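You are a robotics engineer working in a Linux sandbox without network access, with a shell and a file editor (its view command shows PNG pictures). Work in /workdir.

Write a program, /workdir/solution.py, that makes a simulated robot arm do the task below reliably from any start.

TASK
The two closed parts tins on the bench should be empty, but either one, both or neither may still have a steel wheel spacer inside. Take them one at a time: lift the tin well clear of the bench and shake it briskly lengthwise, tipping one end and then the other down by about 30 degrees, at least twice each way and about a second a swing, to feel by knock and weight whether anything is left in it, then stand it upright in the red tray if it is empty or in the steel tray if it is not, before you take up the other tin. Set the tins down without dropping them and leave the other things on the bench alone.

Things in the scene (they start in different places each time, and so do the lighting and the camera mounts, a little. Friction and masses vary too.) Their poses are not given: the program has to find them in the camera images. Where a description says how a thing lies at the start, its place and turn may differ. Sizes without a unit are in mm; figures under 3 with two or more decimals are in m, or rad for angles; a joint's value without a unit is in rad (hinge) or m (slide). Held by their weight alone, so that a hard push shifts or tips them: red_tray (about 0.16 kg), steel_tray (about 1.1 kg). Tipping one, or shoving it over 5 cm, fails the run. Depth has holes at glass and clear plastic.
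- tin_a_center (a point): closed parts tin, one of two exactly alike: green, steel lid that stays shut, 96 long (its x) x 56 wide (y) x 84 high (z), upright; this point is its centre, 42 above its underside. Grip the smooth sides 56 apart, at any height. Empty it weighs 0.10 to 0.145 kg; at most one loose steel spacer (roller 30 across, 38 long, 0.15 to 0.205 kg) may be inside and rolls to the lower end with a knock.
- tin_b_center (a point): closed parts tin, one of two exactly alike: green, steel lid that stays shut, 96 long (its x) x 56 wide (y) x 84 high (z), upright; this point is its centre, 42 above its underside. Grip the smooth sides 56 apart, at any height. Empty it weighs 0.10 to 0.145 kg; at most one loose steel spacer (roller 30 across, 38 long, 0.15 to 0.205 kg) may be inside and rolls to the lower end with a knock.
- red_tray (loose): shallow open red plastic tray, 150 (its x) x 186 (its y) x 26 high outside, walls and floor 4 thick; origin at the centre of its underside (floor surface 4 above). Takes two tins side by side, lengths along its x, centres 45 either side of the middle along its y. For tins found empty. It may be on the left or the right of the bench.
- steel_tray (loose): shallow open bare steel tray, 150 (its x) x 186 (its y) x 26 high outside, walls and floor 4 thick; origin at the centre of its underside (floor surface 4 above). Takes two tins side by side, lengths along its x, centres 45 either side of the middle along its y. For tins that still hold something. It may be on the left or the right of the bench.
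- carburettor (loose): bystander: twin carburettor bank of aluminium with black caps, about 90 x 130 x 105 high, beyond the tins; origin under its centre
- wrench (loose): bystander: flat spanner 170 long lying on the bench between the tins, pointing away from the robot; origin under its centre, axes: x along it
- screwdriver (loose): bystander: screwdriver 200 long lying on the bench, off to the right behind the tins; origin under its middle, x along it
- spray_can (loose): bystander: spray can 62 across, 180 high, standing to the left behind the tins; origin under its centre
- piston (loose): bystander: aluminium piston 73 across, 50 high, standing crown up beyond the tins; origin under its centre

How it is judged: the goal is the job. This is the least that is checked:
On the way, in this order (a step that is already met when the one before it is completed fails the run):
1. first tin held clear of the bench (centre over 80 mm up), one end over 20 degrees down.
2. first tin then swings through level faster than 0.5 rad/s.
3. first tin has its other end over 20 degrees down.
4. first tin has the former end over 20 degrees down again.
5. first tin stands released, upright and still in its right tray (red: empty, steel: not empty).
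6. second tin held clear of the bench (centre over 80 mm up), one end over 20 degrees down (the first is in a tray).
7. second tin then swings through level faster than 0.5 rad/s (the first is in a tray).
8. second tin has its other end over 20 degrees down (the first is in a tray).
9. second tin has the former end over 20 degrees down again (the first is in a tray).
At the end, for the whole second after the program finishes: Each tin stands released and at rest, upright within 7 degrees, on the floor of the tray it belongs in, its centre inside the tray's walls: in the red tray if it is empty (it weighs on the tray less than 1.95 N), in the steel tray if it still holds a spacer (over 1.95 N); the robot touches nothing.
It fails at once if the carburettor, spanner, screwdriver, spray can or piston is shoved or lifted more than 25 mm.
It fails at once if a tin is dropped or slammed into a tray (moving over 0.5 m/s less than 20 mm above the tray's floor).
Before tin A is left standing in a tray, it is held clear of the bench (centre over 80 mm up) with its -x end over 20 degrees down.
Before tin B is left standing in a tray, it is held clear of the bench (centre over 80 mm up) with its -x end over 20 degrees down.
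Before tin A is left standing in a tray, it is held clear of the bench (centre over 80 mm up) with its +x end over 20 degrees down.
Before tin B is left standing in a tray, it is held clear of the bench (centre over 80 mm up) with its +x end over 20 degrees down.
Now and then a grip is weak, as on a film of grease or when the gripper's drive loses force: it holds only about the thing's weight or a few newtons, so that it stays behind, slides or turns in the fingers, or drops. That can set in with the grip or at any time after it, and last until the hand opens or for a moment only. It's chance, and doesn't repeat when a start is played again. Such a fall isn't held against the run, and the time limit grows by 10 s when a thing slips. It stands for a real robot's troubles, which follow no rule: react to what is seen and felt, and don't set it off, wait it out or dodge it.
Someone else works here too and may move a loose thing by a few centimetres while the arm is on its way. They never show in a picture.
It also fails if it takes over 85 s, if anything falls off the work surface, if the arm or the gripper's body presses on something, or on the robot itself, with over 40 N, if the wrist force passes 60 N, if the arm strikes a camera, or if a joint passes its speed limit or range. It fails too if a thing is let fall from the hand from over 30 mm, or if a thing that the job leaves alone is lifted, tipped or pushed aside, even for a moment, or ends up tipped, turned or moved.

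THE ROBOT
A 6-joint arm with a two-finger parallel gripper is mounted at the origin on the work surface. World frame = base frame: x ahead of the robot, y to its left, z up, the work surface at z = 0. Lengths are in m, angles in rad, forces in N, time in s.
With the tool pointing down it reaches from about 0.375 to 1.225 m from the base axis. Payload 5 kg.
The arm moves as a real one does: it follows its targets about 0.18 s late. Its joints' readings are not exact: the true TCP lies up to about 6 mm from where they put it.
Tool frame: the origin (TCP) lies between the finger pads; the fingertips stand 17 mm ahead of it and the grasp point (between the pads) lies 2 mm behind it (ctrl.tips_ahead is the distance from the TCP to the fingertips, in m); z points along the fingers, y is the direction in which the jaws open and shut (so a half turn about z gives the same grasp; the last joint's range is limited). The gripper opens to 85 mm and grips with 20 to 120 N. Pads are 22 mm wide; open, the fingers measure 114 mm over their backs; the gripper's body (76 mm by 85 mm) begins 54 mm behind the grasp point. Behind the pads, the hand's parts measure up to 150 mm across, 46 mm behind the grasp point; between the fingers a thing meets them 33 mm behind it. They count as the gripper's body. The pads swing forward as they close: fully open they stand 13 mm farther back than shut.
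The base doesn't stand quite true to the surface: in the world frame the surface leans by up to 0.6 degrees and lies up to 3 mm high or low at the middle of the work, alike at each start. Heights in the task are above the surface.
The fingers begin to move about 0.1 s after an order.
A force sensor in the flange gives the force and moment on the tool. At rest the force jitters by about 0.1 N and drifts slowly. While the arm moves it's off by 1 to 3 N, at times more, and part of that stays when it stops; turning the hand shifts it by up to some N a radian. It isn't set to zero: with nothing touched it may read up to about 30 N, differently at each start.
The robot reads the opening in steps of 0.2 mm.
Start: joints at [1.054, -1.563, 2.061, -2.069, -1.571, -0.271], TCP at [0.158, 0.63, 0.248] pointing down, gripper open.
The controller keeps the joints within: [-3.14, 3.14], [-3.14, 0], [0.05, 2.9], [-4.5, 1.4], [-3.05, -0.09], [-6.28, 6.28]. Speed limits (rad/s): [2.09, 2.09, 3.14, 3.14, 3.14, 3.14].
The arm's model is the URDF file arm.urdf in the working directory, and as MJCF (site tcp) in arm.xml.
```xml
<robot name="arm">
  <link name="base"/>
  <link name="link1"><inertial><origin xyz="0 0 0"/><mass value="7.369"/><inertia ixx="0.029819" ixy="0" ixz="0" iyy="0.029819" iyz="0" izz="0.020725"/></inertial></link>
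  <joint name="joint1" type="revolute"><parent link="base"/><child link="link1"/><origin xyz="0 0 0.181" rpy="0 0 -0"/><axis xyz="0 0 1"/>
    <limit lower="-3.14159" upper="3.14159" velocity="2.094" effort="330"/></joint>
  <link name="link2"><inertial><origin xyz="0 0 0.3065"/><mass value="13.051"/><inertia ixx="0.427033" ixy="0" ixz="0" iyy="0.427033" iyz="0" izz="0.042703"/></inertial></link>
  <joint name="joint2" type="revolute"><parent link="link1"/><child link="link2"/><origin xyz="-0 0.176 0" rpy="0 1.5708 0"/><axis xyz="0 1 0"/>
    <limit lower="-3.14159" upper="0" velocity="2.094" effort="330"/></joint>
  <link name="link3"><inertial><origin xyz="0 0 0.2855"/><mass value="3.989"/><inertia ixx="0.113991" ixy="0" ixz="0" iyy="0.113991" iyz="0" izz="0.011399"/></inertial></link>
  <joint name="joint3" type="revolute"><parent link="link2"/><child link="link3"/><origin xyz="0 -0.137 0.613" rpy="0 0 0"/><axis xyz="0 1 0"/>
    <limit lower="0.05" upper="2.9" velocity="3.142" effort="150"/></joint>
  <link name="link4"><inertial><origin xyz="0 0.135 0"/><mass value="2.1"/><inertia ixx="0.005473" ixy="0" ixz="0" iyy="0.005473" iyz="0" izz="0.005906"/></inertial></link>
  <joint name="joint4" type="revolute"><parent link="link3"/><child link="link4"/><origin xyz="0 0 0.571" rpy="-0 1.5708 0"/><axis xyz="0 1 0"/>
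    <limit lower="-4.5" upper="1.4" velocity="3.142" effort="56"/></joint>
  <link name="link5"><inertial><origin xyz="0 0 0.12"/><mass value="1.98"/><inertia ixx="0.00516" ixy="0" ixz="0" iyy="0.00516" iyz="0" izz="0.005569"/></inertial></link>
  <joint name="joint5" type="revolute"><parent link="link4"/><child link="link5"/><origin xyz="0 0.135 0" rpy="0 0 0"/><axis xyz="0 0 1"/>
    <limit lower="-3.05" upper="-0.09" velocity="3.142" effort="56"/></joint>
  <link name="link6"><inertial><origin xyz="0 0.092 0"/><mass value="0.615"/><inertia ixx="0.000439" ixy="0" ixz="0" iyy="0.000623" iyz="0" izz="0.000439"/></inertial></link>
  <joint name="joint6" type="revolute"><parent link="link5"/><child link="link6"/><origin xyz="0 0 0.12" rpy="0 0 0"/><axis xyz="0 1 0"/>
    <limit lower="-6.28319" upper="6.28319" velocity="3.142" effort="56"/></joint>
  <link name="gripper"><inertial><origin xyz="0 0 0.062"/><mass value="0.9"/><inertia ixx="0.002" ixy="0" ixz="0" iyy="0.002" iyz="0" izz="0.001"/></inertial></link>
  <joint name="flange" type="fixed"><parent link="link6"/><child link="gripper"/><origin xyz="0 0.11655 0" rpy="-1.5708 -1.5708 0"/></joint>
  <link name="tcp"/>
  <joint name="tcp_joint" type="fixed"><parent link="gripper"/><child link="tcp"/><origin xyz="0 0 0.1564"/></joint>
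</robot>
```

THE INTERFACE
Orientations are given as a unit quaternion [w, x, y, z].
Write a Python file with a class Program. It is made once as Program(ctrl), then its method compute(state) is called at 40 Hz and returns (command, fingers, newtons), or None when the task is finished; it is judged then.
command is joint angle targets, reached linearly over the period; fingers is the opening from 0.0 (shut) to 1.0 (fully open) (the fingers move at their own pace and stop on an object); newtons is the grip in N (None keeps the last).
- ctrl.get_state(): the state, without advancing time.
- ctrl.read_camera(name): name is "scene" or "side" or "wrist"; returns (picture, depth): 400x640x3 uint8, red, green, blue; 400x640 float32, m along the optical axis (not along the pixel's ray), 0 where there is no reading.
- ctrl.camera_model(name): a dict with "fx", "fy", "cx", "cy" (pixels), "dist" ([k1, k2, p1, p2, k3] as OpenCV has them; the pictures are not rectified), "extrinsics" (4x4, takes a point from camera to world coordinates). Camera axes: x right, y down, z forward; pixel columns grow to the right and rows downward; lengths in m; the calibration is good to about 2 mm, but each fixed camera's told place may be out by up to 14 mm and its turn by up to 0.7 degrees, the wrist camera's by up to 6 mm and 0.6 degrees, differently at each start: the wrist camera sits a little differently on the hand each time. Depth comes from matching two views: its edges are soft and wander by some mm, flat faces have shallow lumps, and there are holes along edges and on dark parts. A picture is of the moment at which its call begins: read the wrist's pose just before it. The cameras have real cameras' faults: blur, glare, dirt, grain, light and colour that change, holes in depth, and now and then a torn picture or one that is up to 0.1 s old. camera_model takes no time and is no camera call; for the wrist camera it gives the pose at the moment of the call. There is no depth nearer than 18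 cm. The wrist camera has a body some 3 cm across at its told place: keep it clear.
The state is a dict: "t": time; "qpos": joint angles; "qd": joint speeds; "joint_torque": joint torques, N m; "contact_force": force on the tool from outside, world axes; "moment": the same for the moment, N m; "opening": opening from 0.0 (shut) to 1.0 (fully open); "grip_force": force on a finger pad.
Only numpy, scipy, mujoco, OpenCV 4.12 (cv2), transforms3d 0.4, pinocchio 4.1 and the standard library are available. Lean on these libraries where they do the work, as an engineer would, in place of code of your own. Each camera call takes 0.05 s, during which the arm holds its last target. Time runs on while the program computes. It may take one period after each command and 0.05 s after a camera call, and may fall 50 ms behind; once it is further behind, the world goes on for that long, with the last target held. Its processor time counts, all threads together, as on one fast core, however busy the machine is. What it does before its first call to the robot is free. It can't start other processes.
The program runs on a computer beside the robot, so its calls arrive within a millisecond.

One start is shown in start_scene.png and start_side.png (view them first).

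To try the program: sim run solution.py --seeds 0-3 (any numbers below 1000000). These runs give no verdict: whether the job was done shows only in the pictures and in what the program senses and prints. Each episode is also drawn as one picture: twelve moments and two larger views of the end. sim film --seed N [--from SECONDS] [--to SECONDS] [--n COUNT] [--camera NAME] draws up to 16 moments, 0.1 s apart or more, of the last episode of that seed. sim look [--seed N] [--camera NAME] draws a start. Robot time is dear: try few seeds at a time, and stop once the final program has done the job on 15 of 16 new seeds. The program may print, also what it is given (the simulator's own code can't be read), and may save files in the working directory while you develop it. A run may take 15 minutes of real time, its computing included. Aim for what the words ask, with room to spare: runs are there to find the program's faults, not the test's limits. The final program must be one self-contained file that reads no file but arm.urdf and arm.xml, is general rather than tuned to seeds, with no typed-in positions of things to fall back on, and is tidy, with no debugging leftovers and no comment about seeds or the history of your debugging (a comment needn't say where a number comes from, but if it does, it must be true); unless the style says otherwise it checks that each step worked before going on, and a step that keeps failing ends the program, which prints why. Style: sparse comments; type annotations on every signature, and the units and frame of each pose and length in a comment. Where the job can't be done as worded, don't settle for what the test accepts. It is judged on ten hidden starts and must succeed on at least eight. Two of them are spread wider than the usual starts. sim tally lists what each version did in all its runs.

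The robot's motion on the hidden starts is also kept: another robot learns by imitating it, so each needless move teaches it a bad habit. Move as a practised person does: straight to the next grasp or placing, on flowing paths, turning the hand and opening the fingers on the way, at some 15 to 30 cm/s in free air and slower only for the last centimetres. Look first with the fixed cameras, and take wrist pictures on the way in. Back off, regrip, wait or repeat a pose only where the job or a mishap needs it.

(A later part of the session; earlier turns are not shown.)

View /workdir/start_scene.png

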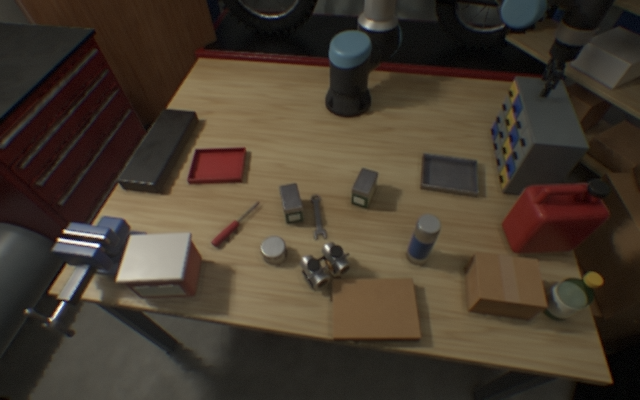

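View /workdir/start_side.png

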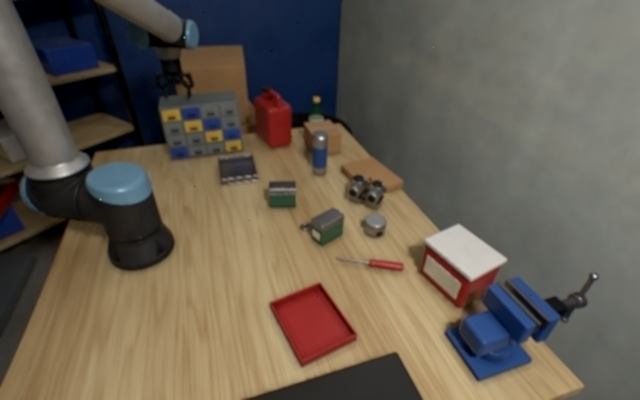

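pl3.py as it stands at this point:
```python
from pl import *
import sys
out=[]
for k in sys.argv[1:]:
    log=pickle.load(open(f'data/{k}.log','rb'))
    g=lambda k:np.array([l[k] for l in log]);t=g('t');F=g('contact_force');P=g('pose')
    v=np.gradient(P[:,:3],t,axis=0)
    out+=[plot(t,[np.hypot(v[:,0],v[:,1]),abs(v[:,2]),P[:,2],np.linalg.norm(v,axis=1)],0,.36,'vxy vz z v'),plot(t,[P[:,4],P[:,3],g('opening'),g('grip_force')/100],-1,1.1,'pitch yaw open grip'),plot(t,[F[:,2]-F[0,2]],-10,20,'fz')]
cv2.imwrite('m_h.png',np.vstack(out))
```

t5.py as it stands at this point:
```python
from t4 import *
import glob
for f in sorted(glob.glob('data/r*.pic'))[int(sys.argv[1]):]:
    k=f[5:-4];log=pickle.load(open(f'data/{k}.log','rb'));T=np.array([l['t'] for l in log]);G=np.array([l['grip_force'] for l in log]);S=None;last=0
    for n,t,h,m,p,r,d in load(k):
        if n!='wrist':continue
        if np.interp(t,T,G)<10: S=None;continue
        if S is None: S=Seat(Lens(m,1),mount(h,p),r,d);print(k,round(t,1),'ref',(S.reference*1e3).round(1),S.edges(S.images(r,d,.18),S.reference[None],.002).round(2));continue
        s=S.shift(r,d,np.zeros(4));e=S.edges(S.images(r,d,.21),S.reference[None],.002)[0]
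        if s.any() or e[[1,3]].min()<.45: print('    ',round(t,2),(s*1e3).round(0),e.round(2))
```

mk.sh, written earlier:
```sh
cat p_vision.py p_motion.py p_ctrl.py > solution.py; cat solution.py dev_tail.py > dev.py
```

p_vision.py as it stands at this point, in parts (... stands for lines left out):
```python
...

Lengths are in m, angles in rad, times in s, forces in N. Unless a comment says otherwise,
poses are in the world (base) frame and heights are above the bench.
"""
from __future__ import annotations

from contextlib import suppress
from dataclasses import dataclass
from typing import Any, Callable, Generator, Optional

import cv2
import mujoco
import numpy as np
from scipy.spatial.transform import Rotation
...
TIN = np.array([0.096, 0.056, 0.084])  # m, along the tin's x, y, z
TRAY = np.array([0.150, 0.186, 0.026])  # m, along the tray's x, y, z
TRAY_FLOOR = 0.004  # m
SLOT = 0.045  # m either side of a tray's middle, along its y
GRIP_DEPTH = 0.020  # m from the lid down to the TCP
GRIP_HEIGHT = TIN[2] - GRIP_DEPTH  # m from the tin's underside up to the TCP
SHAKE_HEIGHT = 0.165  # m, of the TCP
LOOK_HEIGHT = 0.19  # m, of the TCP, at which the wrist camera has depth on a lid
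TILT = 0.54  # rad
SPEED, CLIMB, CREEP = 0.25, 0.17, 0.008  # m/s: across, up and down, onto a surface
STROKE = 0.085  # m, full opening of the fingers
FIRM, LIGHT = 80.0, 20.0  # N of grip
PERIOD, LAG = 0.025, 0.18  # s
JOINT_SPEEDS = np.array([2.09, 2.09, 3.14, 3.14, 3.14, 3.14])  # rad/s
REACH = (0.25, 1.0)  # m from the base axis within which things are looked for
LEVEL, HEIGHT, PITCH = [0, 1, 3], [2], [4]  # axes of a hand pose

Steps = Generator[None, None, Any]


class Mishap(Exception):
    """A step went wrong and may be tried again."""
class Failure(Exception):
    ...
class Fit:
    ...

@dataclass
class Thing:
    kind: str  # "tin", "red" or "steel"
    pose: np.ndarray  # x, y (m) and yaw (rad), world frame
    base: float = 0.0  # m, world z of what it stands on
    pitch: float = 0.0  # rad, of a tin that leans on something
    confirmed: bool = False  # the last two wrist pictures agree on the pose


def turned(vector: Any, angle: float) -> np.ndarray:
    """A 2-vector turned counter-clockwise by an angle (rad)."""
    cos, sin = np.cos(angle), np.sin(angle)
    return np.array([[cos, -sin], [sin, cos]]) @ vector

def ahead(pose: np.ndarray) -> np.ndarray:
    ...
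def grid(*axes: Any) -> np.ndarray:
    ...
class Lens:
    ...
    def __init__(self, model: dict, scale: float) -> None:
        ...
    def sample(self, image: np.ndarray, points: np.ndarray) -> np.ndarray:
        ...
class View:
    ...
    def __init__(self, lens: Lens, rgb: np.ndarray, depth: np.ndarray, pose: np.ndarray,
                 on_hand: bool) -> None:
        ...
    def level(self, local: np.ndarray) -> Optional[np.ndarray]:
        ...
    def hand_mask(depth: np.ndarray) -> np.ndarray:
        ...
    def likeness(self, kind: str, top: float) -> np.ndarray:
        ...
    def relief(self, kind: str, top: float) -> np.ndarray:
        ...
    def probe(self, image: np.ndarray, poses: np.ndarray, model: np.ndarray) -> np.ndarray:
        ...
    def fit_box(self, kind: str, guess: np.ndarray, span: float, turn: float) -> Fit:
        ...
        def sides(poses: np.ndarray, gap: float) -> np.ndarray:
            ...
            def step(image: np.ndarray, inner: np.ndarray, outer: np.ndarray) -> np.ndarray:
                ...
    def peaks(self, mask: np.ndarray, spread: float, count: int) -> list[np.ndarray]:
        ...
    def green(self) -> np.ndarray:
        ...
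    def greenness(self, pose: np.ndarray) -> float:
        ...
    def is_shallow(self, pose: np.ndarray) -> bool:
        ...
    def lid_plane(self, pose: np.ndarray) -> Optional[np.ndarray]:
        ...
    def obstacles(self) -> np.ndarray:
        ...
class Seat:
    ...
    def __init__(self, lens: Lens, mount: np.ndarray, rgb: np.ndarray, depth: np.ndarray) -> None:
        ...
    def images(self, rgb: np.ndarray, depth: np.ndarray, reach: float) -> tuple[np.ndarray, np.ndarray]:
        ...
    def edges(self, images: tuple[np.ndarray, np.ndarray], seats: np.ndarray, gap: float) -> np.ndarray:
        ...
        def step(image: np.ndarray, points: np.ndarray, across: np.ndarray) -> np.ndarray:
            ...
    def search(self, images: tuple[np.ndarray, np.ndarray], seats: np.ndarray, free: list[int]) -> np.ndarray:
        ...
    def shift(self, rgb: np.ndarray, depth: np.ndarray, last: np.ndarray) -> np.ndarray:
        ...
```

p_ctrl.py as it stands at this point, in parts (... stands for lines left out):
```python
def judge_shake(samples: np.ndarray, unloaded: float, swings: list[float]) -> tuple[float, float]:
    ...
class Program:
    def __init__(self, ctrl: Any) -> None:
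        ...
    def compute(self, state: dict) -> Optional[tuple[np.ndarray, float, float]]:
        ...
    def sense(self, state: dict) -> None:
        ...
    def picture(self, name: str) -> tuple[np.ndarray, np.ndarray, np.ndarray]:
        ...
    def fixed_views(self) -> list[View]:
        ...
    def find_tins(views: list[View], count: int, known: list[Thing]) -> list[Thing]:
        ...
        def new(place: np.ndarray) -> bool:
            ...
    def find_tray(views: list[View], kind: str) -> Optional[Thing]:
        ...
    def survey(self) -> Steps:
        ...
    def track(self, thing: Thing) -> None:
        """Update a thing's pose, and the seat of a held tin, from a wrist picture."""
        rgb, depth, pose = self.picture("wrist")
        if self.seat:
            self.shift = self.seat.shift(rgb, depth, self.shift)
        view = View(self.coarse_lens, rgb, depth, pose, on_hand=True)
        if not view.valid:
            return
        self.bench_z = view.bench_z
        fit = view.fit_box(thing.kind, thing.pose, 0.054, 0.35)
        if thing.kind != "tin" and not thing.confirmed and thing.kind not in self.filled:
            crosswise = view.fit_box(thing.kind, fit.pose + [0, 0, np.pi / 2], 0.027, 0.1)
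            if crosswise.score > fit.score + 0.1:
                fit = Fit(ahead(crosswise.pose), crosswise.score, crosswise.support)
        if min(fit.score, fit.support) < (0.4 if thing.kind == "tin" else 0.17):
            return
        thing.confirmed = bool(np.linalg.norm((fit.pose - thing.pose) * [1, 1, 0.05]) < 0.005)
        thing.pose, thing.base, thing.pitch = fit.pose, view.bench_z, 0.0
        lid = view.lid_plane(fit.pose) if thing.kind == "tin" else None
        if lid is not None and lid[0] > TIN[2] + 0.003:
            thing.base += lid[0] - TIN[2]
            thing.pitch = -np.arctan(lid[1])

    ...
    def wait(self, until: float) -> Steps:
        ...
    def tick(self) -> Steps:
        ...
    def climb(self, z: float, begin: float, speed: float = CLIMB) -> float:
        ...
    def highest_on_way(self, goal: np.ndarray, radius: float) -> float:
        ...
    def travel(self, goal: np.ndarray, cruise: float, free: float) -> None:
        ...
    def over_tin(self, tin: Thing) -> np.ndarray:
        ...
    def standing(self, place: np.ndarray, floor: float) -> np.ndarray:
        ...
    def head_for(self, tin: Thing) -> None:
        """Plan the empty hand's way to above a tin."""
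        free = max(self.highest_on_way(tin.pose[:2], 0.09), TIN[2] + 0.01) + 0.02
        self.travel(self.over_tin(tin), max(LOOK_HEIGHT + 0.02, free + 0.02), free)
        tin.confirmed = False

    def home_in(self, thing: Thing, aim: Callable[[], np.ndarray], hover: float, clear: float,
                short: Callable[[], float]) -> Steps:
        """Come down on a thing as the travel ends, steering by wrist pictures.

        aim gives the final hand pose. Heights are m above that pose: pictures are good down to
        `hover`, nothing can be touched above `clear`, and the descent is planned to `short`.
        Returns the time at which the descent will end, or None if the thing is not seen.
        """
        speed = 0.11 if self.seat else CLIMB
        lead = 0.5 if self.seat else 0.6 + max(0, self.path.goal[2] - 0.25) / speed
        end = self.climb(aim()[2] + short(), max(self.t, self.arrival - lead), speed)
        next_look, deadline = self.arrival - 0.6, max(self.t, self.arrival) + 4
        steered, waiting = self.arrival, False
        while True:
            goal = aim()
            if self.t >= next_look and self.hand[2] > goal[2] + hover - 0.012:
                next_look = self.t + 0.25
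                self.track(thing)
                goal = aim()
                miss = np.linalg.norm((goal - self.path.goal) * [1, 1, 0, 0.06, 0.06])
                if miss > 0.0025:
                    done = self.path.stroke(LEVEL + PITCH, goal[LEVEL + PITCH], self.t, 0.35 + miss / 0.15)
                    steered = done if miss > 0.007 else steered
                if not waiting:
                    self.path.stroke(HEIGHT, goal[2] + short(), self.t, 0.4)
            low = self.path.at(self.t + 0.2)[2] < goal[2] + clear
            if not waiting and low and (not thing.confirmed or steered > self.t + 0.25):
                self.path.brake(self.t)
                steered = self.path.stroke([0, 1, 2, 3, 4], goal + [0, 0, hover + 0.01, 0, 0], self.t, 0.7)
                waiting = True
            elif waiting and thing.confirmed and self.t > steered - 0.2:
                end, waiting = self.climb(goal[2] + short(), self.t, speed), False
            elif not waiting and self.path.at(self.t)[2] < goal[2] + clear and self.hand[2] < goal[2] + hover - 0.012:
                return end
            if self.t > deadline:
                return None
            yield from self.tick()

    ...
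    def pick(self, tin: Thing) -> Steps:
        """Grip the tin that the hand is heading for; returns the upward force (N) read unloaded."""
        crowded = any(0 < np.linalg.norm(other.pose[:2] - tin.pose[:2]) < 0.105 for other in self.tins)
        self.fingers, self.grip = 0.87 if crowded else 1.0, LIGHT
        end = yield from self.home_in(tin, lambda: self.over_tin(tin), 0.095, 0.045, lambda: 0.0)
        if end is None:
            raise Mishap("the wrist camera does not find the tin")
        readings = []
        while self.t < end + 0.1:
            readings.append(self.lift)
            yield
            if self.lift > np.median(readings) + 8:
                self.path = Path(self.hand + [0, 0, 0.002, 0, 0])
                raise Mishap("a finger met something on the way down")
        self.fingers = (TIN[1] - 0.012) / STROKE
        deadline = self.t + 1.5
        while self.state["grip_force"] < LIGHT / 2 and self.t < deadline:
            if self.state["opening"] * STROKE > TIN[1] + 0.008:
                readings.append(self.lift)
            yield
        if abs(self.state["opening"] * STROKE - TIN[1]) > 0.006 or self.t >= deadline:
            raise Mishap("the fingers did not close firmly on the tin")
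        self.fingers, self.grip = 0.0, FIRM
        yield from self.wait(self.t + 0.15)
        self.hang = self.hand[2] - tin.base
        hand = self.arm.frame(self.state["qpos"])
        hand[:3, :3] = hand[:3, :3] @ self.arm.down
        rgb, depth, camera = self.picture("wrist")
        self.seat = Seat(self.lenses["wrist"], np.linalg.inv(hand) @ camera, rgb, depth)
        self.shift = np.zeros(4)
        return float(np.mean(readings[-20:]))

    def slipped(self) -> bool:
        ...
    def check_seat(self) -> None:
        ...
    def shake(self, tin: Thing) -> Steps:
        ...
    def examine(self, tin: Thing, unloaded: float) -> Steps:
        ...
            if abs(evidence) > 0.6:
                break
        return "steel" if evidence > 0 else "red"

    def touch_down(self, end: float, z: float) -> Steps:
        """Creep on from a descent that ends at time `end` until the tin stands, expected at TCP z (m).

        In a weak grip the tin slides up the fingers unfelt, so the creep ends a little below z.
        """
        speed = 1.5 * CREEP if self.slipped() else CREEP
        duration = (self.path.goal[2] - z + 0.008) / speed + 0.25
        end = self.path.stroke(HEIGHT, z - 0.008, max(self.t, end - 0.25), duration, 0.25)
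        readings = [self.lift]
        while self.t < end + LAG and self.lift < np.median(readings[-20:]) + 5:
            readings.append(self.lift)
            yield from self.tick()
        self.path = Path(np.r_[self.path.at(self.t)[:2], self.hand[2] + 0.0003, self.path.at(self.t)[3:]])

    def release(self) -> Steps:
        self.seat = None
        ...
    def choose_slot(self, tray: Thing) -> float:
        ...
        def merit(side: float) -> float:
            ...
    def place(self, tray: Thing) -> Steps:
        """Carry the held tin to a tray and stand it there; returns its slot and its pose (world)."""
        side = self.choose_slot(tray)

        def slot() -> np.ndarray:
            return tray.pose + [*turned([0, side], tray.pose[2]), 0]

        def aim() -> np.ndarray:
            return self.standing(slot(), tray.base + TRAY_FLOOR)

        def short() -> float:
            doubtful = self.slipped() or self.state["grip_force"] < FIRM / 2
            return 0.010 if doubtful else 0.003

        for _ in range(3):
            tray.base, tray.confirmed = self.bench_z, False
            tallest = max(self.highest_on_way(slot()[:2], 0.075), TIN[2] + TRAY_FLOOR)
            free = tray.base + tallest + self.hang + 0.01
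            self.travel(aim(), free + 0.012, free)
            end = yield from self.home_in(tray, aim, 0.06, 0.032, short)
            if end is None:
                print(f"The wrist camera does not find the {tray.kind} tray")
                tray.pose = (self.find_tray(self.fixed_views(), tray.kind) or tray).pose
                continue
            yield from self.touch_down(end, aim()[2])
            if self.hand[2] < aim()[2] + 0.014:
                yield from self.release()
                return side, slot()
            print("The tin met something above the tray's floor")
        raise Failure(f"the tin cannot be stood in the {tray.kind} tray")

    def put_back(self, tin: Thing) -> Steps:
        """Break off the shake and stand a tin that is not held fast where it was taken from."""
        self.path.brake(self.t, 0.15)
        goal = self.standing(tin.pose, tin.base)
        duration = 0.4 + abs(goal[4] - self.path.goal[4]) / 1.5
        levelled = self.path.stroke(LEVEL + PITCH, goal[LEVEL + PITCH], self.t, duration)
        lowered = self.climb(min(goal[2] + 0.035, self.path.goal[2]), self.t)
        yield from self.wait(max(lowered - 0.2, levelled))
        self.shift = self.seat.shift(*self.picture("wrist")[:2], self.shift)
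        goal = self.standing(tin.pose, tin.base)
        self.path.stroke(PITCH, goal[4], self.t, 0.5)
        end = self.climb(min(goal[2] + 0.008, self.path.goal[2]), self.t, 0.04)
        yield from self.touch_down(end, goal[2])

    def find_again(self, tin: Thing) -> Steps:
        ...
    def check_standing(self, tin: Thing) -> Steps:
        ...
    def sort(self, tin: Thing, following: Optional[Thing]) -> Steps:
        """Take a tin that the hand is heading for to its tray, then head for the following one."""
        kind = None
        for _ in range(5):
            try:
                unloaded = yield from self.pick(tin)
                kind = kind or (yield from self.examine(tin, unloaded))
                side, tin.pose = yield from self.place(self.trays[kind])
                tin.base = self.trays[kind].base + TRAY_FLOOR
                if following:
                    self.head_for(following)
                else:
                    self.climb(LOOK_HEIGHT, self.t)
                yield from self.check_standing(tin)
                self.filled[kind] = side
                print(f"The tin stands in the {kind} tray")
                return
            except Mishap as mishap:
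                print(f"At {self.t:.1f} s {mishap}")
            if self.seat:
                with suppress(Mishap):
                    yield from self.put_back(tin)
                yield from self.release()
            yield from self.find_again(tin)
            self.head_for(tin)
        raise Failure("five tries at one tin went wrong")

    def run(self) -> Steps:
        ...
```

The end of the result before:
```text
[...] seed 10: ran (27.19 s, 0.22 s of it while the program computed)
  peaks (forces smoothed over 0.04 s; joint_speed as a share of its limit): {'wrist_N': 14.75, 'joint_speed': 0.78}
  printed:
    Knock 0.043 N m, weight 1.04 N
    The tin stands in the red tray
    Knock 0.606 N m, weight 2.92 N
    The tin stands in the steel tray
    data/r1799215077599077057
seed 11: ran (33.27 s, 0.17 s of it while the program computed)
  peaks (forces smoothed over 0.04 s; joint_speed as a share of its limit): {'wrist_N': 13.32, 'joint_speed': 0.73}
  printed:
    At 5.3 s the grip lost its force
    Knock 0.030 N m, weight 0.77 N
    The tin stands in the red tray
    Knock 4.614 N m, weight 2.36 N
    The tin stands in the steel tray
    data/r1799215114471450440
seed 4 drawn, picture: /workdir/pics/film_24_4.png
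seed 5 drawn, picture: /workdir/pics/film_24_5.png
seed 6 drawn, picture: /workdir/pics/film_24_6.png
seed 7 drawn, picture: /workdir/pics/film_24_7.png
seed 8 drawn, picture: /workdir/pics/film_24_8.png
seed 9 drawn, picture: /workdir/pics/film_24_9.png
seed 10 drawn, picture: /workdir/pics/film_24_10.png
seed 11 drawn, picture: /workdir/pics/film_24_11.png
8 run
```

```bash
cd /workdir; cat > ends.py <<'E'
import cv2,sys,numpy as np,glob
v=sys.argv[1];ims=[cv2.putText(cv2.resize(cv2.imread(f)[675:],(800,300)),f[5:-4],(5,40),0,.7,(0,255,0),2) for s in range(int(sys.argv[2]),int(sys.argv[3])+1) for f in [f'pics/film_{v}_{s}.png']]
ims+=[ims[0]*0]*(len(ims)%2)
cv2.imwrite('m_d.png',np.vstack([np.hstack(ims[i:i+2]) for i in range(0,len(ims),2)]))
E
python3 ends.py 24 4 11; python3 pl3.py r1799215030447329948 r1799215074057276328 r1799215114471450440 r1799215030280073108; cat data/r1799215030280073108.txt data/r1799215074057276328.txt; python3 t5.py 4
```

View /workdir/m_d.png

View /workdir/m_h.png

```text
3.27 tin hand [ 0.55   0.193  0.286  0.289 -0.   ] pose [ 0.6226  0.1059 -0.0506] base -0.0119 False shift [0. 0. 0. 0.]
3.52 tin hand [ 0.591  0.148  0.262  0.176 -0.001] pose [ 0.6234  0.1031 -0.0619] base -0.0117 True shift [0. 0. 0. 0.]
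3.77 tin hand [ 0.616  0.115  0.213  0.01  -0.   ] pose [ 0.627   0.0977 -0.0806] base -0.0205 False shift [0. 0. 0. 0.]
4.03 tin hand [ 0.623  0.104  0.167 -0.055 -0.   ] pose [ 0.6228  0.1018 -0.0413] base -0.0112 False shift [0. 0. 0. 0.]
4.65 tin hand [ 0.625  0.1    0.138 -0.056  0.   ] pose [ 0.6237  0.1007 -0.0488] base -0.0108 True shift [0. 0. 0. 0.]
4.90 tin hand [ 0.623  0.102  0.155 -0.043 -0.001] pose [ 0.6232  0.1016 -0.0375] base -0.0110 True shift [0. 0. 0. 0.]
5.15 tin hand [ 0.623  0.102  0.138 -0.041 -0.001] pose [ 0.6232  0.1016 -0.0375] base -0.0109 True shift [0. 0. 0. 0.]
7.05 seat [0. 0. 0. 0.]
7.70 seat [0. 0. 0. 0.]
8.70 seat [0. 0. 0. 0.]
9.70 seat [0. 0. 0. 0.]
10.70 seat [0. 0. 0. 0.]
13.38 red hand [ 0.418 -0.235  0.164 -0.066  0.   ] pose [ 0.3494 -0.3814 -0.0997] base -0.0101 True shift [0. 0. 0. 0.]
13.62 red hand [ 0.387 -0.287  0.164 -0.072  0.   ] pose [ 0.3472 -0.3814 -0.09  ] base -0.0100 True shift [0. 0. 0. 0.]
13.88 red hand [ 0.362 -0.324  0.155 -0.092 -0.   ] pose [ 0.3485 -0.3827 -0.1132] base -0.0099 True shift [0. 0. 0. 0.]
14.12 red hand [ 0.353 -0.336  0.131 -0.093  0.   ] pose [ 0.3465 -0.3819 -0.1016] base -0.0097 True shift [0. 0. 0. 0.]
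15.18 release [ 3.510e-01 -3.371e-01  5.830e-02 -1.016e-01  1.000e-04] hang 0.0643
17.27 tin hand [ 0.538 -0.162  0.21  -0.079 -0.   ] pose [ 0.618  -0.0794 -0.0731] base -0.0109 False shift [0. 0. 0. 0.]
17.52 tin hand [ 0.582 -0.121  0.208 -0.073 -0.001] pose [ 0.6185 -0.0788 -0.1031] base -0.0110 True shift [0. 0. 0. 0.]
17.77 tin hand [ 0.61  -0.09   0.175 -0.073 -0.001] pose [ 0.6198 -0.078  -0.1031] base -0.0107 True shift [0. 0. 0. 0.]
19.88 seat [0. 0. 0. 0.]
20.52 seat [0. 0. 0. 0.]
21.52 seat [0. 0. 0. 0.]
22.52 seat [0. 0. 0. 0.]
23.52 seat [0. 0. 0. 0.]
25.93 red hand [ 0.417 -0.333  0.164 -0.102  0.   ] pose [ 0.3473 -0.3825 -0.0842] base -0.0101 True shift [0. 0. 0. 0.]
26.18 red hand [ 0.38  -0.38   0.164 -0.102  0.   ] pose [ 0.346  -0.3825 -0.09  ] base -0.0100 True shift [0. 0. 0. 0.]
26.43 red hand [ 0.351 -0.416  0.155 -0.102 -0.   ] pose [ 0.346  -0.3833 -0.09  ] base -0.0099 True shift [0. 0. 0. 0.]
26.68 red hand [ 0.343 -0.426  0.131 -0.102  0.   ] pose [ 0.346  -0.3838 -0.09  ] base -0.0096 True shift [0. 0. 0. 0.]
27.75 release [ 3.419e-01 -4.266e-01  5.810e-02 -1.016e-01  1.000e-04] hang 0.0643
3.33 tin hand [ 0.549  0.167  0.282  0.002 -0.   ] pose [ 0.6078  0.0715 -0.2737] base -0.0073 False shift [0. 0. 0. 0.]
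3.58 tin hand [ 0.588  0.121  0.262 -0.13  -0.001] pose [ 0.6073  0.0697 -0.2569] base -0.0071 True shift [0. 0. 0. 0.]
3.83 tin hand [ 0.606  0.084  0.217 -0.237 -0.   ] pose [ 0.6086  0.0692 -0.2681] base -0.0068 True shift [0. 0. 0. 0.]
4.08 tin hand [ 0.608  0.072  0.173 -0.27  -0.   ] pose [ 0.6091  0.0692 -0.2756] base -0.0067 True shift [0. 0. 0. 0.]
6.17 seat [0. 0. 0. 0.]
6.83 seat [0. 0. 0. 0.]
7.83 seat [0. 0. 0. 0.]
8.82 seat [0. 0. 0. 0.]
9.82 seat [0. 0. 0. 0.]
12.12 steel hand [ 0.474 -0.199  0.168 -0.096  0.   ] pose [ 0.4075 -0.3551 -0.0629] base -0.0056 False shift [0. 0. 0. 0.]
12.38 steel hand [ 0.446 -0.253  0.168 -0.062  0.   ] pose [ 0.3993 -0.3663 -0.0426] base -0.0054 False shift [0. 0. 0. 0.]
12.62 steel hand [ 0.419 -0.297  0.159 -0.06  -0.   ] pose [ 0.4028 -0.3573 -0.0513] base -0.0054 False shift [0. 0. 0. 0.]
12.88 steel hand [ 0.405 -0.316  0.135 -0.05   0.   ] pose [ 0.402  -0.3573 -0.0455] base -0.0052 True shift [0. 0. 0. 0.]
13.95 release [ 4.051e-01 -3.122e-01  6.250e-02 -5.130e-02  2.000e-04] hang 0.0644
15.40 tin hand [ 0.483 -0.251  0.2   -0.291 -0.001] pose [ 0.5612 -0.1788 -0.5906] base -0.0059 False shift [0. 0. 0. 0.]
15.65 tin hand [ 0.53  -0.212  0.207 -0.438 -0.001] pose [ 0.5629 -0.1788 -0.5794] base -0.0060 True shift [0. 0. 0. 0.]
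15.90 tin hand [ 0.556 -0.186  0.179 -0.551 -0.001] pose [ 0.5638 -0.178  -0.585 ] base -0.0058 True shift [0. 0. 0. 0.]
18.35 release [ 5.637e-01 -1.779e-01  8.130e-02 -5.850e-01  3.000e-04] hang 0.0644
19.88 tin hand [ 0.564 -0.178  0.218 -0.585 -0.001] pose [ 0.5663 -0.1758 -0.5906] base -0.0058 True shift [  1.   0. -25.   0.]
20.12 tin hand [ 0.564 -0.178  0.218 -0.584 -0.   ] pose [ 0.5661 -0.1763 -0.5794] base -0.0059 True shift [  1.   0. -25.   0.]
20.38 tin hand [ 0.566 -0.177  0.193 -0.581 -0.001] pose [ 0.5661 -0.1758 -0.5794] base -0.0059 True shift [  1.   0. -25.   0.]
20.62 tin hand [ 0.567 -0.177  0.152 -0.58  -0.   ] pose [ 0.5655 -0.1763 -0.5869] base -0.0058 True shift [  1.   0. -25.   0.]
22.57 seat [0. 0. 0. 0.]
23.23 seat [0. 0. 0. 0.]
24.23 seat [0. 0. 0. 0.]
25.23 seat [0. 0. 0. 0.]
26.23 seat [0. 0. 0. 0.]
27.95 steel hand [ 0.474 -0.303  0.168 -0.281  0.   ] pose [ 0.4043 -0.3573 -0.0513] base -0.0055 True shift [0. 0. 0. 0.]
28.20 steel hand [ 0.438 -0.352  0.168 -0.166  0.   ] pose [ 0.4016 -0.3573 -0.0513] base -0.0055 True shift [0. 0. 0. 0.]
28.45 steel hand [ 0.41  -0.389  0.16  -0.077  0.   ] pose [ 0.4021 -0.3583 -0.0571] base -0.0054 True shift [0. 0. 0. 0.]
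28.70 steel hand [ 0.401 -0.401  0.136 -0.049  0.   ] pose [ 0.4021 -0.3583 -0.0513] base -0.0053 True shift [0. 0. 0. 0.]
29.73 release [ 3.999e-01 -4.021e-01  6.280e-02 -4.550e-02  2.000e-04] hang 0.0644
r1799215030275404798 5.0 ref [-5.4 -1.4 -1.8  0. ] [[0.95 0.99 0.99 1.  ]]
r1799215030275404798 17.1 ref [-6.  -1.  -3.4  0. ] [[0.95 0.79 0.97 0.99]]
r1799215030280073108 6.2 ref [-4.4 -1.6 -5.4  0. ] [[1.   0.95 0.89 1.  ]]
r1799215030280073108 19.0 ref [-5.6 -1.  -6.2  0. ] [[0.98 0.96 0.85 1.  ]]
     26.38 [0. 0. 0. 0.] [1.   0.16 0.89 0.99]
     26.62 [0. 0. 0. 0.] [1.   0.17 0.87 1.  ]
r1799215030447329948 5.3 ref [-5.6 -2.4 -0.2  0. ] [[0.38 0.94 0.82 1.  ]]
r1799215030447329948 17.6 ref [-3. -2. -2.  0.] [[0.3  0.94 0.87 0.99]]
r1799215030447329948 29.7 ref [-6. -2. -2.  0.] [[0.36 0.99 0.8  1.  ]]
     30.28 [0. 0. 0. 0.] [0.36 0.93 0.79 0.  ]
r1799215030447329948 35.8 ref [-4.4 -2.4 -1.2  0. ] [[0.36 0.98 0.86 0.99]]
r1799215030459066557 5.1 ref [-5.   1.6 -2.2  0. ] [[0.82 0.93 0.73 1.  ]]
     6.51 [0. 0. 0. 0.] [0.98 0.32 0.93 0.98]
     8.51 [0. 0. 0. 0.] [0.98 0.37 0.93 0.99]
     11.01 [0. 0. 0. 0.] [0.77 0.11 0.75 1.  ]
     11.26 [0. 0. 0. 0.] [0.86 0.1  0.8  0.93]
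     11.51 [0. 0. 0. 0.] [0.84 0.09 0.12 1.  ]
     11.76 [0. 0. 0. 0.] [0.75 0.09 0.06 1.  ]
r1799215030459066557 16.7 ref [-7.6  1.6 -1.2  0. ] [[0.95 0.78 0.64 0.99]]
r1799215074057276328 5.3 ref [-4.6  1.6 -4.2  0. ] [[0.7  0.97 0.88 0.99]]
r1799215074057276328 17.1 ref [-5.   2.4 -4.8  0. ] [[0.51 0.99 0.79 1.  ]]
     17.85 [  1.   0. -25.   0.] [0.01 0.04 0.77 0.01]
r1799215074057276328 21.7 ref [-5.4  2.  -4.8  0. ] [[0.71 0.99 0.82 0.98]]
     28.4 [0. 0. 0. 0.] [0.56 0.03 0.06 0.99]
     28.65 [0. 0. 0. 0.] [0.37 0.01 0.04 1.  ]
r1799215077059744440 5.0 ref [-3.4 -2.6 -4.8  0. ] [[0.86 0.94 0.93 1.  ]]
     6.42 [0. 0. 0. 0.] [0.95 0.23 0.95 1.  ]
     8.42 [0. 0. 0. 0.] [0.99 0.25 0.95 1.  ]
     10.84 [0. 0. 0. 0.] [0.81 0.   0.95 1.  ]
     11.09 [0. 0. 0. 0.] [0.5  0.02 0.93 0.96]
     11.34 [0. 0. 0. 0.] [0.54 0.01 0.86 0.99]
     11.59 [0. 0. 0. 0.] [0.48 0.01 0.12 0.99]
r1799215077059744440 16.5 ref [-4.  -2.6 -5.4  0. ] [[0.87 0.95 0.95 0.99]]
     17.34 [0. 0. 0. 0.] [0.9  0.4  0.96 1.  ]
r1799215077599077057 5.2 ref [-5.8  3.4 -3.8  0. ] [[0.9  1.   0.99 1.  ]]
r1799215077599077057 16.7 ref [-1.6  4.  -5.6  0. ] [[0.83 0.98 1.   1.  ]]
r1799215114471450440 5.1 ref [-6.4 -2.  -4.   0. ] [[0.41 0.93 0.97 0.98]]
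r1799215114471450440 11.1 ref [-6.4 -2.  -4.   0. ] [[0.3  0.95 0.97 1.  ]]
r1799215114471450440 22.3 ref [-4.6 -2.  -4.6  0. ] [[0.92 0.99 0.97 1.  ]]
```

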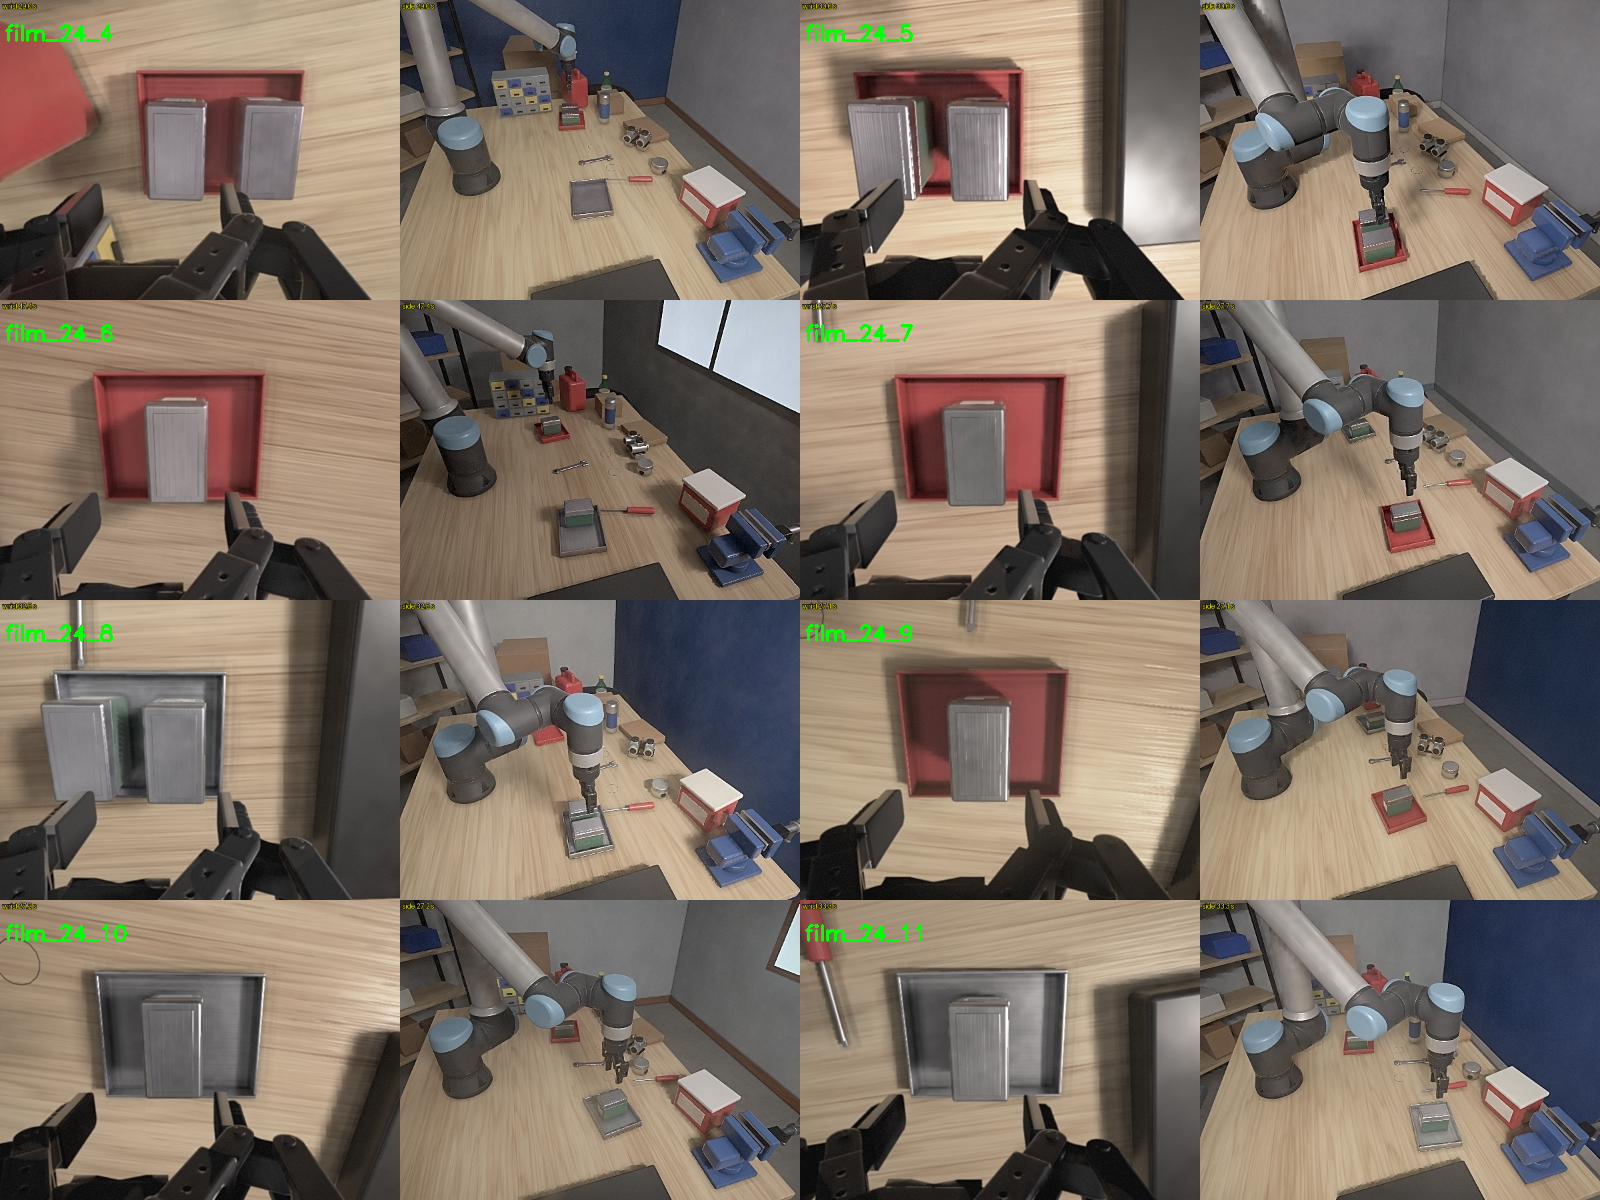

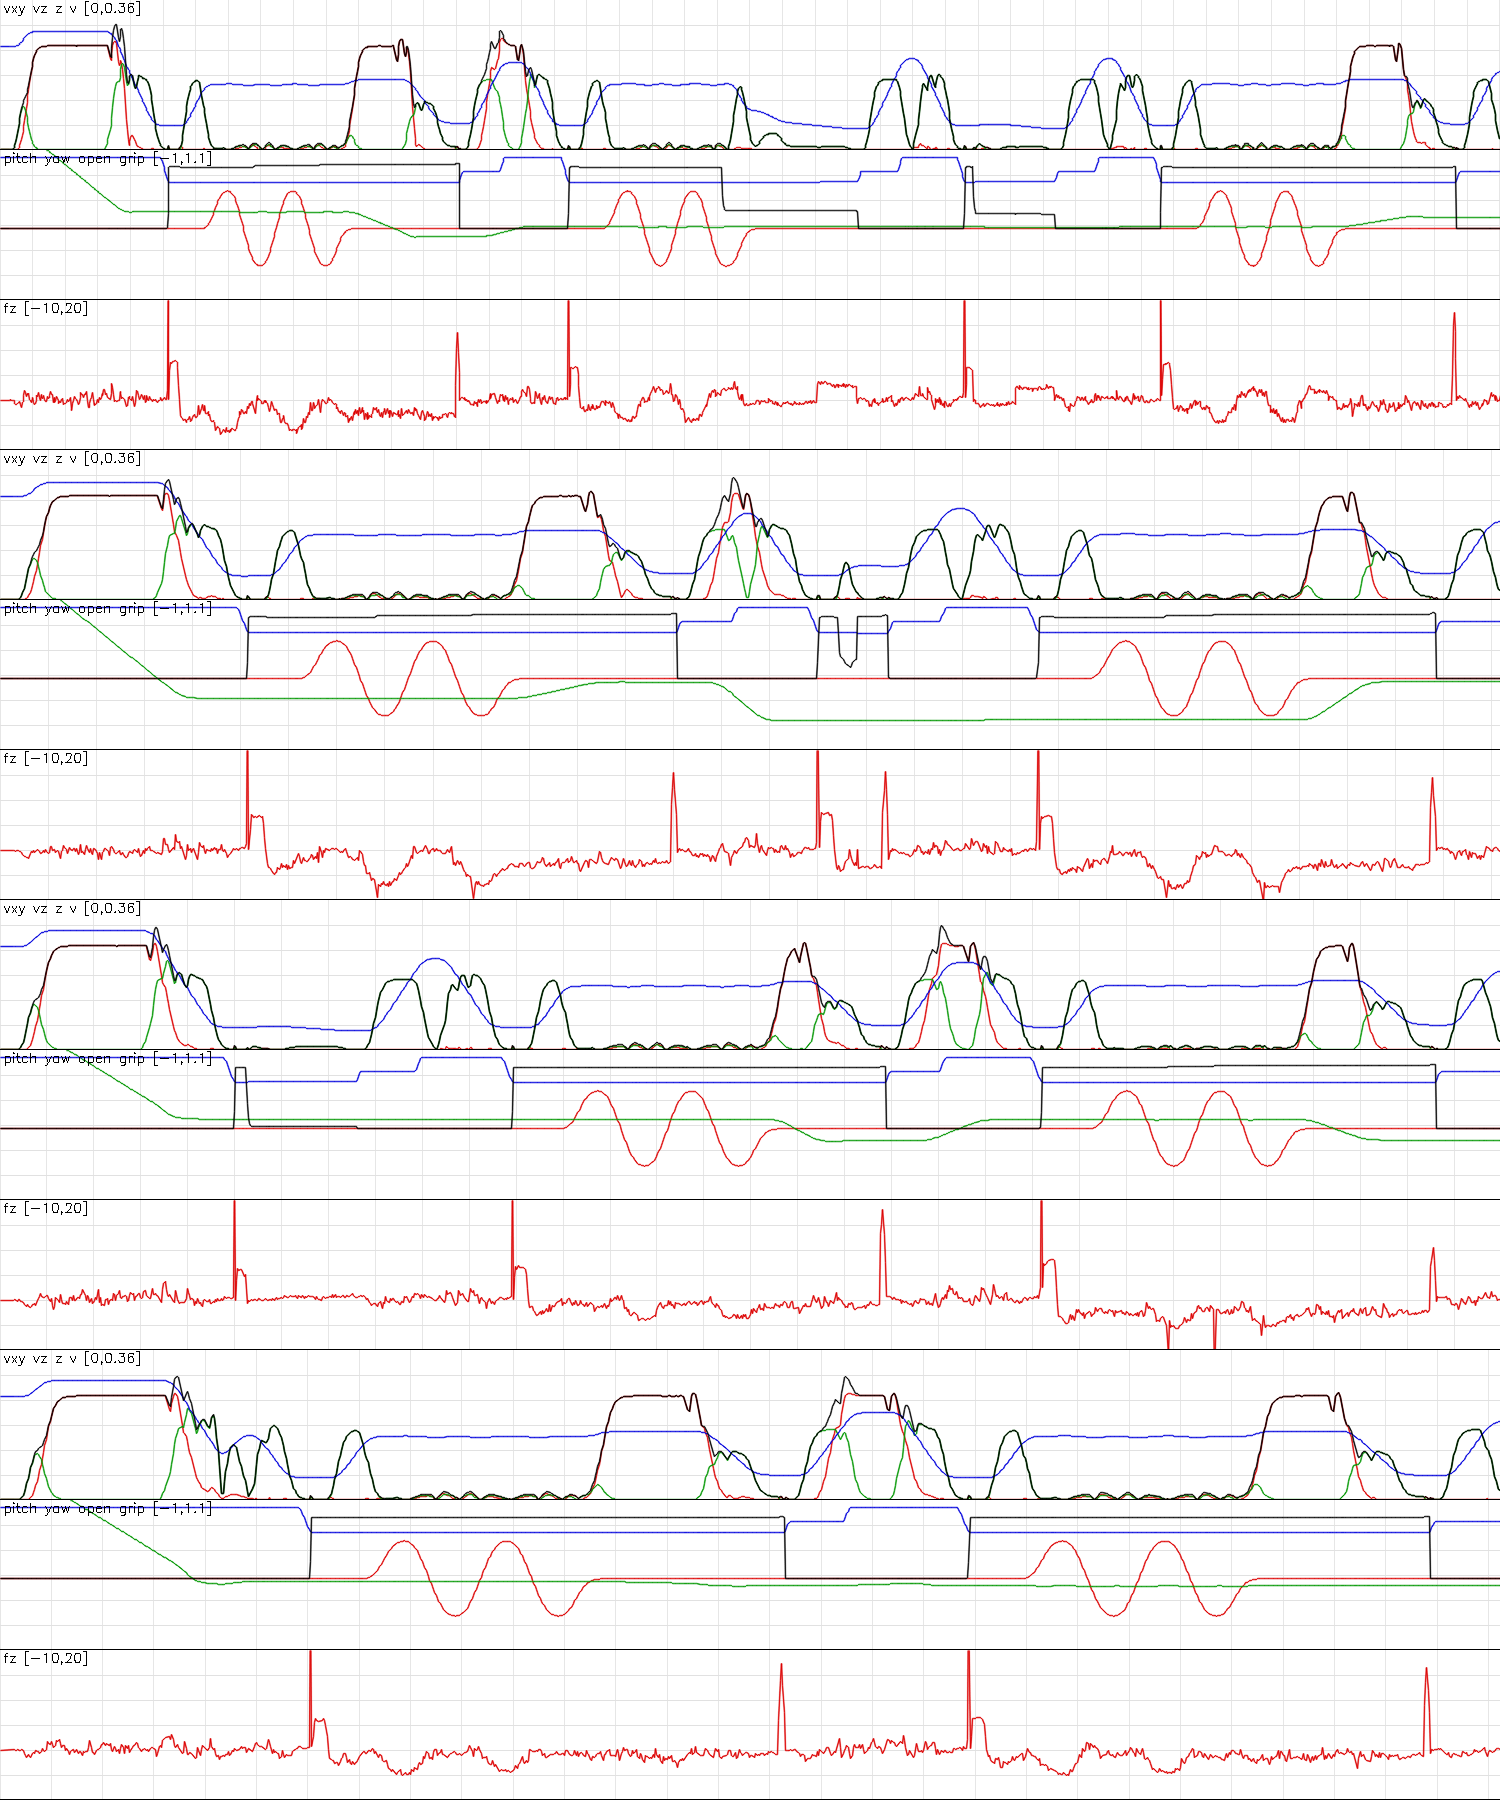

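```bash
cd /workdir; cat > ed.py <<'E'
def sub(s,a,b):
    assert s.count(a)==1,a
    return s.replace(a,b)
def between(s,a,b,new):
    i=s.index(a);j=s.index(b,i) if b else len(s);return s[:i]+new+s[j:]
E
python3 - <<'E'
from ed import *
v=open('p_vision.py').read()
v=sub(v,"    confirmed: bool = False  # the last two wrist pictures agree on the pose\n","    sightings: list[np.ndarray] = field(default_factory=list)  # pose and bench z, on this approach\n    confirmed: bool = False  # the latest sighting agrees with an earlier one\n")
v=sub(v,"import dataclass","import dataclass, field")
open('p_vision.py','w').write(v)
s=open('p_ctrl.py').read()
s=sub(s,"        self.bench_z = view.bench_z\n","")
s=between(s,"        thing.confirmed = bool(","        lid = view.lid_plane(fit.pose) if",'''        sighting = np.r_[fit.pose, view.bench_z]
        thing.confirmed = any(np.linalg.norm((sighting - earlier) * [1, 1, 0.05, 1.5]) < 0.005
                              for earlier in thing.sightings[-2:])
        thing.sightings.append(sighting)
        if len(thing.sightings) > 1 and not thing.confirmed:
            return  # a late picture or a thing just moved: the next picture tells which
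        thing.pose, thing.base, thing.pitch = fit.pose, view.bench_z, 0.0
        self.bench_z = view.bench_z
''')
s=sub(s,"        tin.confirmed = False\n","")
s=sub(s,"tray.base, tray.confirmed = self.bench_z, False","tray.base = self.bench_z")
s=sub(s,"        steered, waiting = self.arrival, False\n","        steered, waiting = self.arrival, False\n        thing.sightings, thing.confirmed = [], False\n")
s=sub(s,"                next_look = self.t + 0.25\n                self.track(thing)\n","                self.track(thing)\n                next_look = self.t + (0.2 if thing.confirmed or len(thing.sightings) < 2 else 0.05)\n")
s=between(s,"    def pick(","        self.fingers = (TIN[1] - 0.012)",'''    def open_for(self, tin: Thing) -> None:
        crowded = any(0 < np.linalg.norm(other.pose[:2] - tin.pose[:2]) < 0.105 for other in self.tins)
        self.fingers, self.grip = 0.87 if crowded else 1.0, LIGHT

    def reach(self, tin: Thing) -> Steps:
        """Go down around the tin that the hand is heading for; returns when the descent will end."""
        self.open_for(tin)
        end = yield from self.home_in(tin, lambda: self.over_tin(tin), 0.095, 0.045, lambda: 0.0)
        if end is None:
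            raise Mishap("the wrist camera does not find the tin")
        return end

    def reach_again(self, tin: Thing) -> Steps:
        """Open the hand around a tin just put back and return to the grip; returns when it will be there."""
        self.open_for(tin)
        yield from self.wait(self.t + 0.1)
        goal = self.over_tin(tin)
        return self.path.stroke(EVERY, goal, self.t, 0.4 + np.linalg.norm(goal[:3] - self.path.goal[:3]) / 0.08)

    def grasp(self, tin: Thing, end: float) -> Steps:
        """Grip the tin once the descent ends at time `end`; returns the upward force (N) read unloaded."""
        readings = []
        while self.t < end + 0.1:
            readings.append(self.lift)
            yield
            if self.lift > np.median(readings) + 8:
                self.path = Path(self.hand + [0, 0, 0.002, 0, 0])
                raise Mishap("a finger met something on the way down")
''')
s=sub(s,"stroke([0, 1, 2, 3, 4], goal","stroke(EVERY, goal")
s=between(s,"        readings = [self.lift]\n        while self.t < end + LAG","        self.path = Path(np.r_",'''        readings = [self.lift]
        while self.t < end + LAG:
            yield from self.tick()
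            readings.append(self.lift)
            rise = np.array(readings[-4:]) - np.median(readings[-24:])
            if rise[-1] > 5 or (rise.min() > 2 and self.hand[2] < z + 0.002):
                break
''')
s=sub(s,'''In a weak grip the tin slides up the fingers unfelt, so the creep ends a little below z.''','''In a weak grip the tin may slide up the fingers unfelt, so the creep ends a little below z.''')
s=sub(s,'''        """Break off the shake and stand a tin that is not held fast where it was taken from."""
        self.path.brake(self.t, 0.15)
''','''        """Break off the shake and stand a tin that is not held fast where it was taken from.

        Returns whether it came down as expected, so that it can be gripped again without a look.
        """
        if self.hand[2] < tin.base + self.hang + 0.001:
            self.path = Path(self.hand)
            return True
        self.path.brake(self.t, 0.15)
''')
s=sub(s,"        yield from self.touch_down(end, goal[2])\n","        yield from self.touch_down(end, goal[2])\n        return abs(self.hand[2] - goal[2]) < 0.005 and abs(self.shift[3]) < 0.08 and tin.pitch == 0\n")
s=sub(s,'''        kind = None
        for _ in range(5):
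            try:
                unloaded = yield from self.pick(tin)
''','''        kind, at_hand = None, False
        for _ in range(6):
            try:
                end = yield from (self.reach_again(tin) if at_hand else self.reach(tin))
                unloaded = yield from self.grasp(tin, end)
''')
s=between(s,"            if self.seat:\n                with suppress","    def run(",'''            at_hand = False
            if self.seat:
                with suppress(Mishap):
                    at_hand = yield from self.put_back(tin)
                yield from self.release()
            if not at_hand:
                yield from self.find_again(tin)
                self.head_for(tin)
        raise Failure("six tries at one tin went wrong")

''')
open('p_ctrl.py','w').write(s)
v=open('p_vision.py').read()
v=sub(v,"LEVEL, HEIGHT, PITCH = [0, 1, 3], [2], [4]","LEVEL, HEIGHT, PITCH, EVERY = [0, 1, 3], [2], [4], [0, 1, 2, 3, 4]")
open('p_vision.py','w').write(v)
E
cat > inj_tail.py <<'E'

_Q=Program
class Program(_Q):
    """test only: lets go of the tin at a random moment of the first grip on each tin"""
    def __init__(s,c):
        super().__init__(c);s.rng=np.random.default_rng();s.drop=None;s.done=set()
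    def grasp(s,tin,end):
        r=yield from super().grasp(tin,end)
        if id(tin) not in s.done: s.done.add(id(tin));s.drop=s.t+s.rng.choice([s.rng.uniform(1.2,5),s.rng.uniform(5.6,7)])
        return r
    def compute(s,st):
        if s.drop and st['t']>s.drop and s.seat:
            print('inject',round(s.t,2),s.hand.round(2));s.hold=s.t+.3;s.drop=None
        r=super().compute(st)
        if r and getattr(s,'hold',0)>s.t: return r[0],.69,r[2]
        return r
E
sh mk.sh; cat dev.py inj_tail.py > inj.py; sim run inj.py --seeds 12-17
```

```text
seed 12: ran (48.19 s, 0.37 s of it while the program computed)
  peaks (forces smoothed over 0.04 s; joint_speed as a share of its limit): {'wrist_N': 17.72, 'joint_speed': 0.79}
  printed:
    inject 9.96 [ 0.67  0.15  0.16  0.05 -0.52]
    At 10.1 s the grip lost its force
    Knock 0.252 N m, weight 2.64 N
    The tin stands in the steel tray
    inject 32.48 [ 0.42 -0.12  0.16 -0.01 -0.47]
    At 32.6 s the grip lost its force
    Knock 2.818 N m, weight 2.63 N
    The tin stands in the steel tray
    data/r1799215248299046773
seed 13: stopped at 34.58 s: the force at the wrist passed 60 N (34.58 s, 0.16 s of it while the program computed)
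  peaks (forces smoothed over 0.04 s; joint_speed as a share of its limit): {'wrist_N': 60.95, 'joint_speed': 0.84}; upsets: ['red_tray was moved 32 mm at 21.2 s']
  printed:
    inject 6.06 [0.51 0.19 0.16 0.22 0.38]
    At 6.2 s the grip lost its force
    Knock 4.022 N m, weight 2.71 N
    The tin stands in the steel tray
    inject 27.51 [ 0.55 -0.16  0.16  0.13 -0.31]
    Knock 0.249 N m, weight 3.19 N
    At 28.0 s the tin slipped out of the fingers
seed 14: ran (34.12 s, 3.82 s of it while the program computed)
  peaks (forces smoothed over 0.04 s; joint_speed as a share of its limit): {'wrist_N': 13.54, 'joint_speed': 0.76}
  printed:
    inject 10.04 [ 0.59  0.14  0.15  0.15 -0.34]
    Knock 0.591 N m, weight 2.47 N
    At 10.6 s the tin slipped out of the fingers
    The tin stands in the steel tray
    Knock 0.037 N m, weight 1.11 N
    inject 27.32 [ 0.55 -0.16  0.17 -0.1  -0.  ]
    At 27.8 s the tin slipped out of the fingers
    Stopped: the tin is no longer seen standing upright
    data/r1799215248274119504
seed 15: ran (7.38 s, 5.58 s of it while the program computed)
  peaks (forces smoothed over 0.04 s; joint_speed as a share of its limit): {'wrist_N': 0.02, 'joint_speed': 0.0}
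  printed:
    Stopped: the fixed cameras do not show two tins and both trays
    data/r1799215248285295904
seed 16: stopped at 39.52 s: the force at the wrist passed 60 N (39.52 s, 0.24 s of it while the program computed)
  peaks (forces smoothed over 0.04 s; joint_speed as a share of its limit): {'wrist_N': 61.54, 'joint_speed': 0.76}; upsets: ['red_tray was moved 20 mm at 18.1 s']
  printed:
    inject 7.87 [ 0.58  0.09  0.16 -0.31 -0.51]
    At 8.0 s the grip lost its force
    Knock 0.397 N m, weight 2.71 N
    The tin stands in the steel tray
    inject 28.87 [ 0.48 -0.08  0.16 -0.29 -0.52]
    At 29.0 s the grip lost its force
    Knock 0.037 N m, weight 0.84 N
seed 17: ran (42.13 s, 0.33 s of it while the program computed)
  peaks (forces smoothed over 0.04 s; joint_speed as a share of its limit): {'wrist_N': 15.54, 'joint_speed': 0.69}
  printed:
    At 6.3 s the grip lost its force
    At 10.6 s the grip lost its force
    inject 11.96 [ 0.42  0.04  0.06 -0.49 -0.  ]
    At 12.1 s the grip lost its force
    Knock 0.275 N m, weight 2.71 N
    At 22.8 s the tin does not stand level in the tray
    At 31.2 s the tin does not stand level in the tray
    At 39.7 s the tin does not stand level in the tray
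    Stopped: six tries at one tin went wrong
    data/r1799215301238123387
seed 12 drawn, picture: /workdir/pics/film_30_12.png
seed 13 drawn, picture: /workdir/pics/film_30_13.png
seed 14 drawn, picture: /workdir/pics/film_30_14.png
seed 15 drawn, picture: /workdir/pics/film_30_15.png
seed 16 drawn, picture: /workdir/pics/film_30_16.png
seed 17 drawn, picture: /workdir/pics/film_30_17.png
6 run
```

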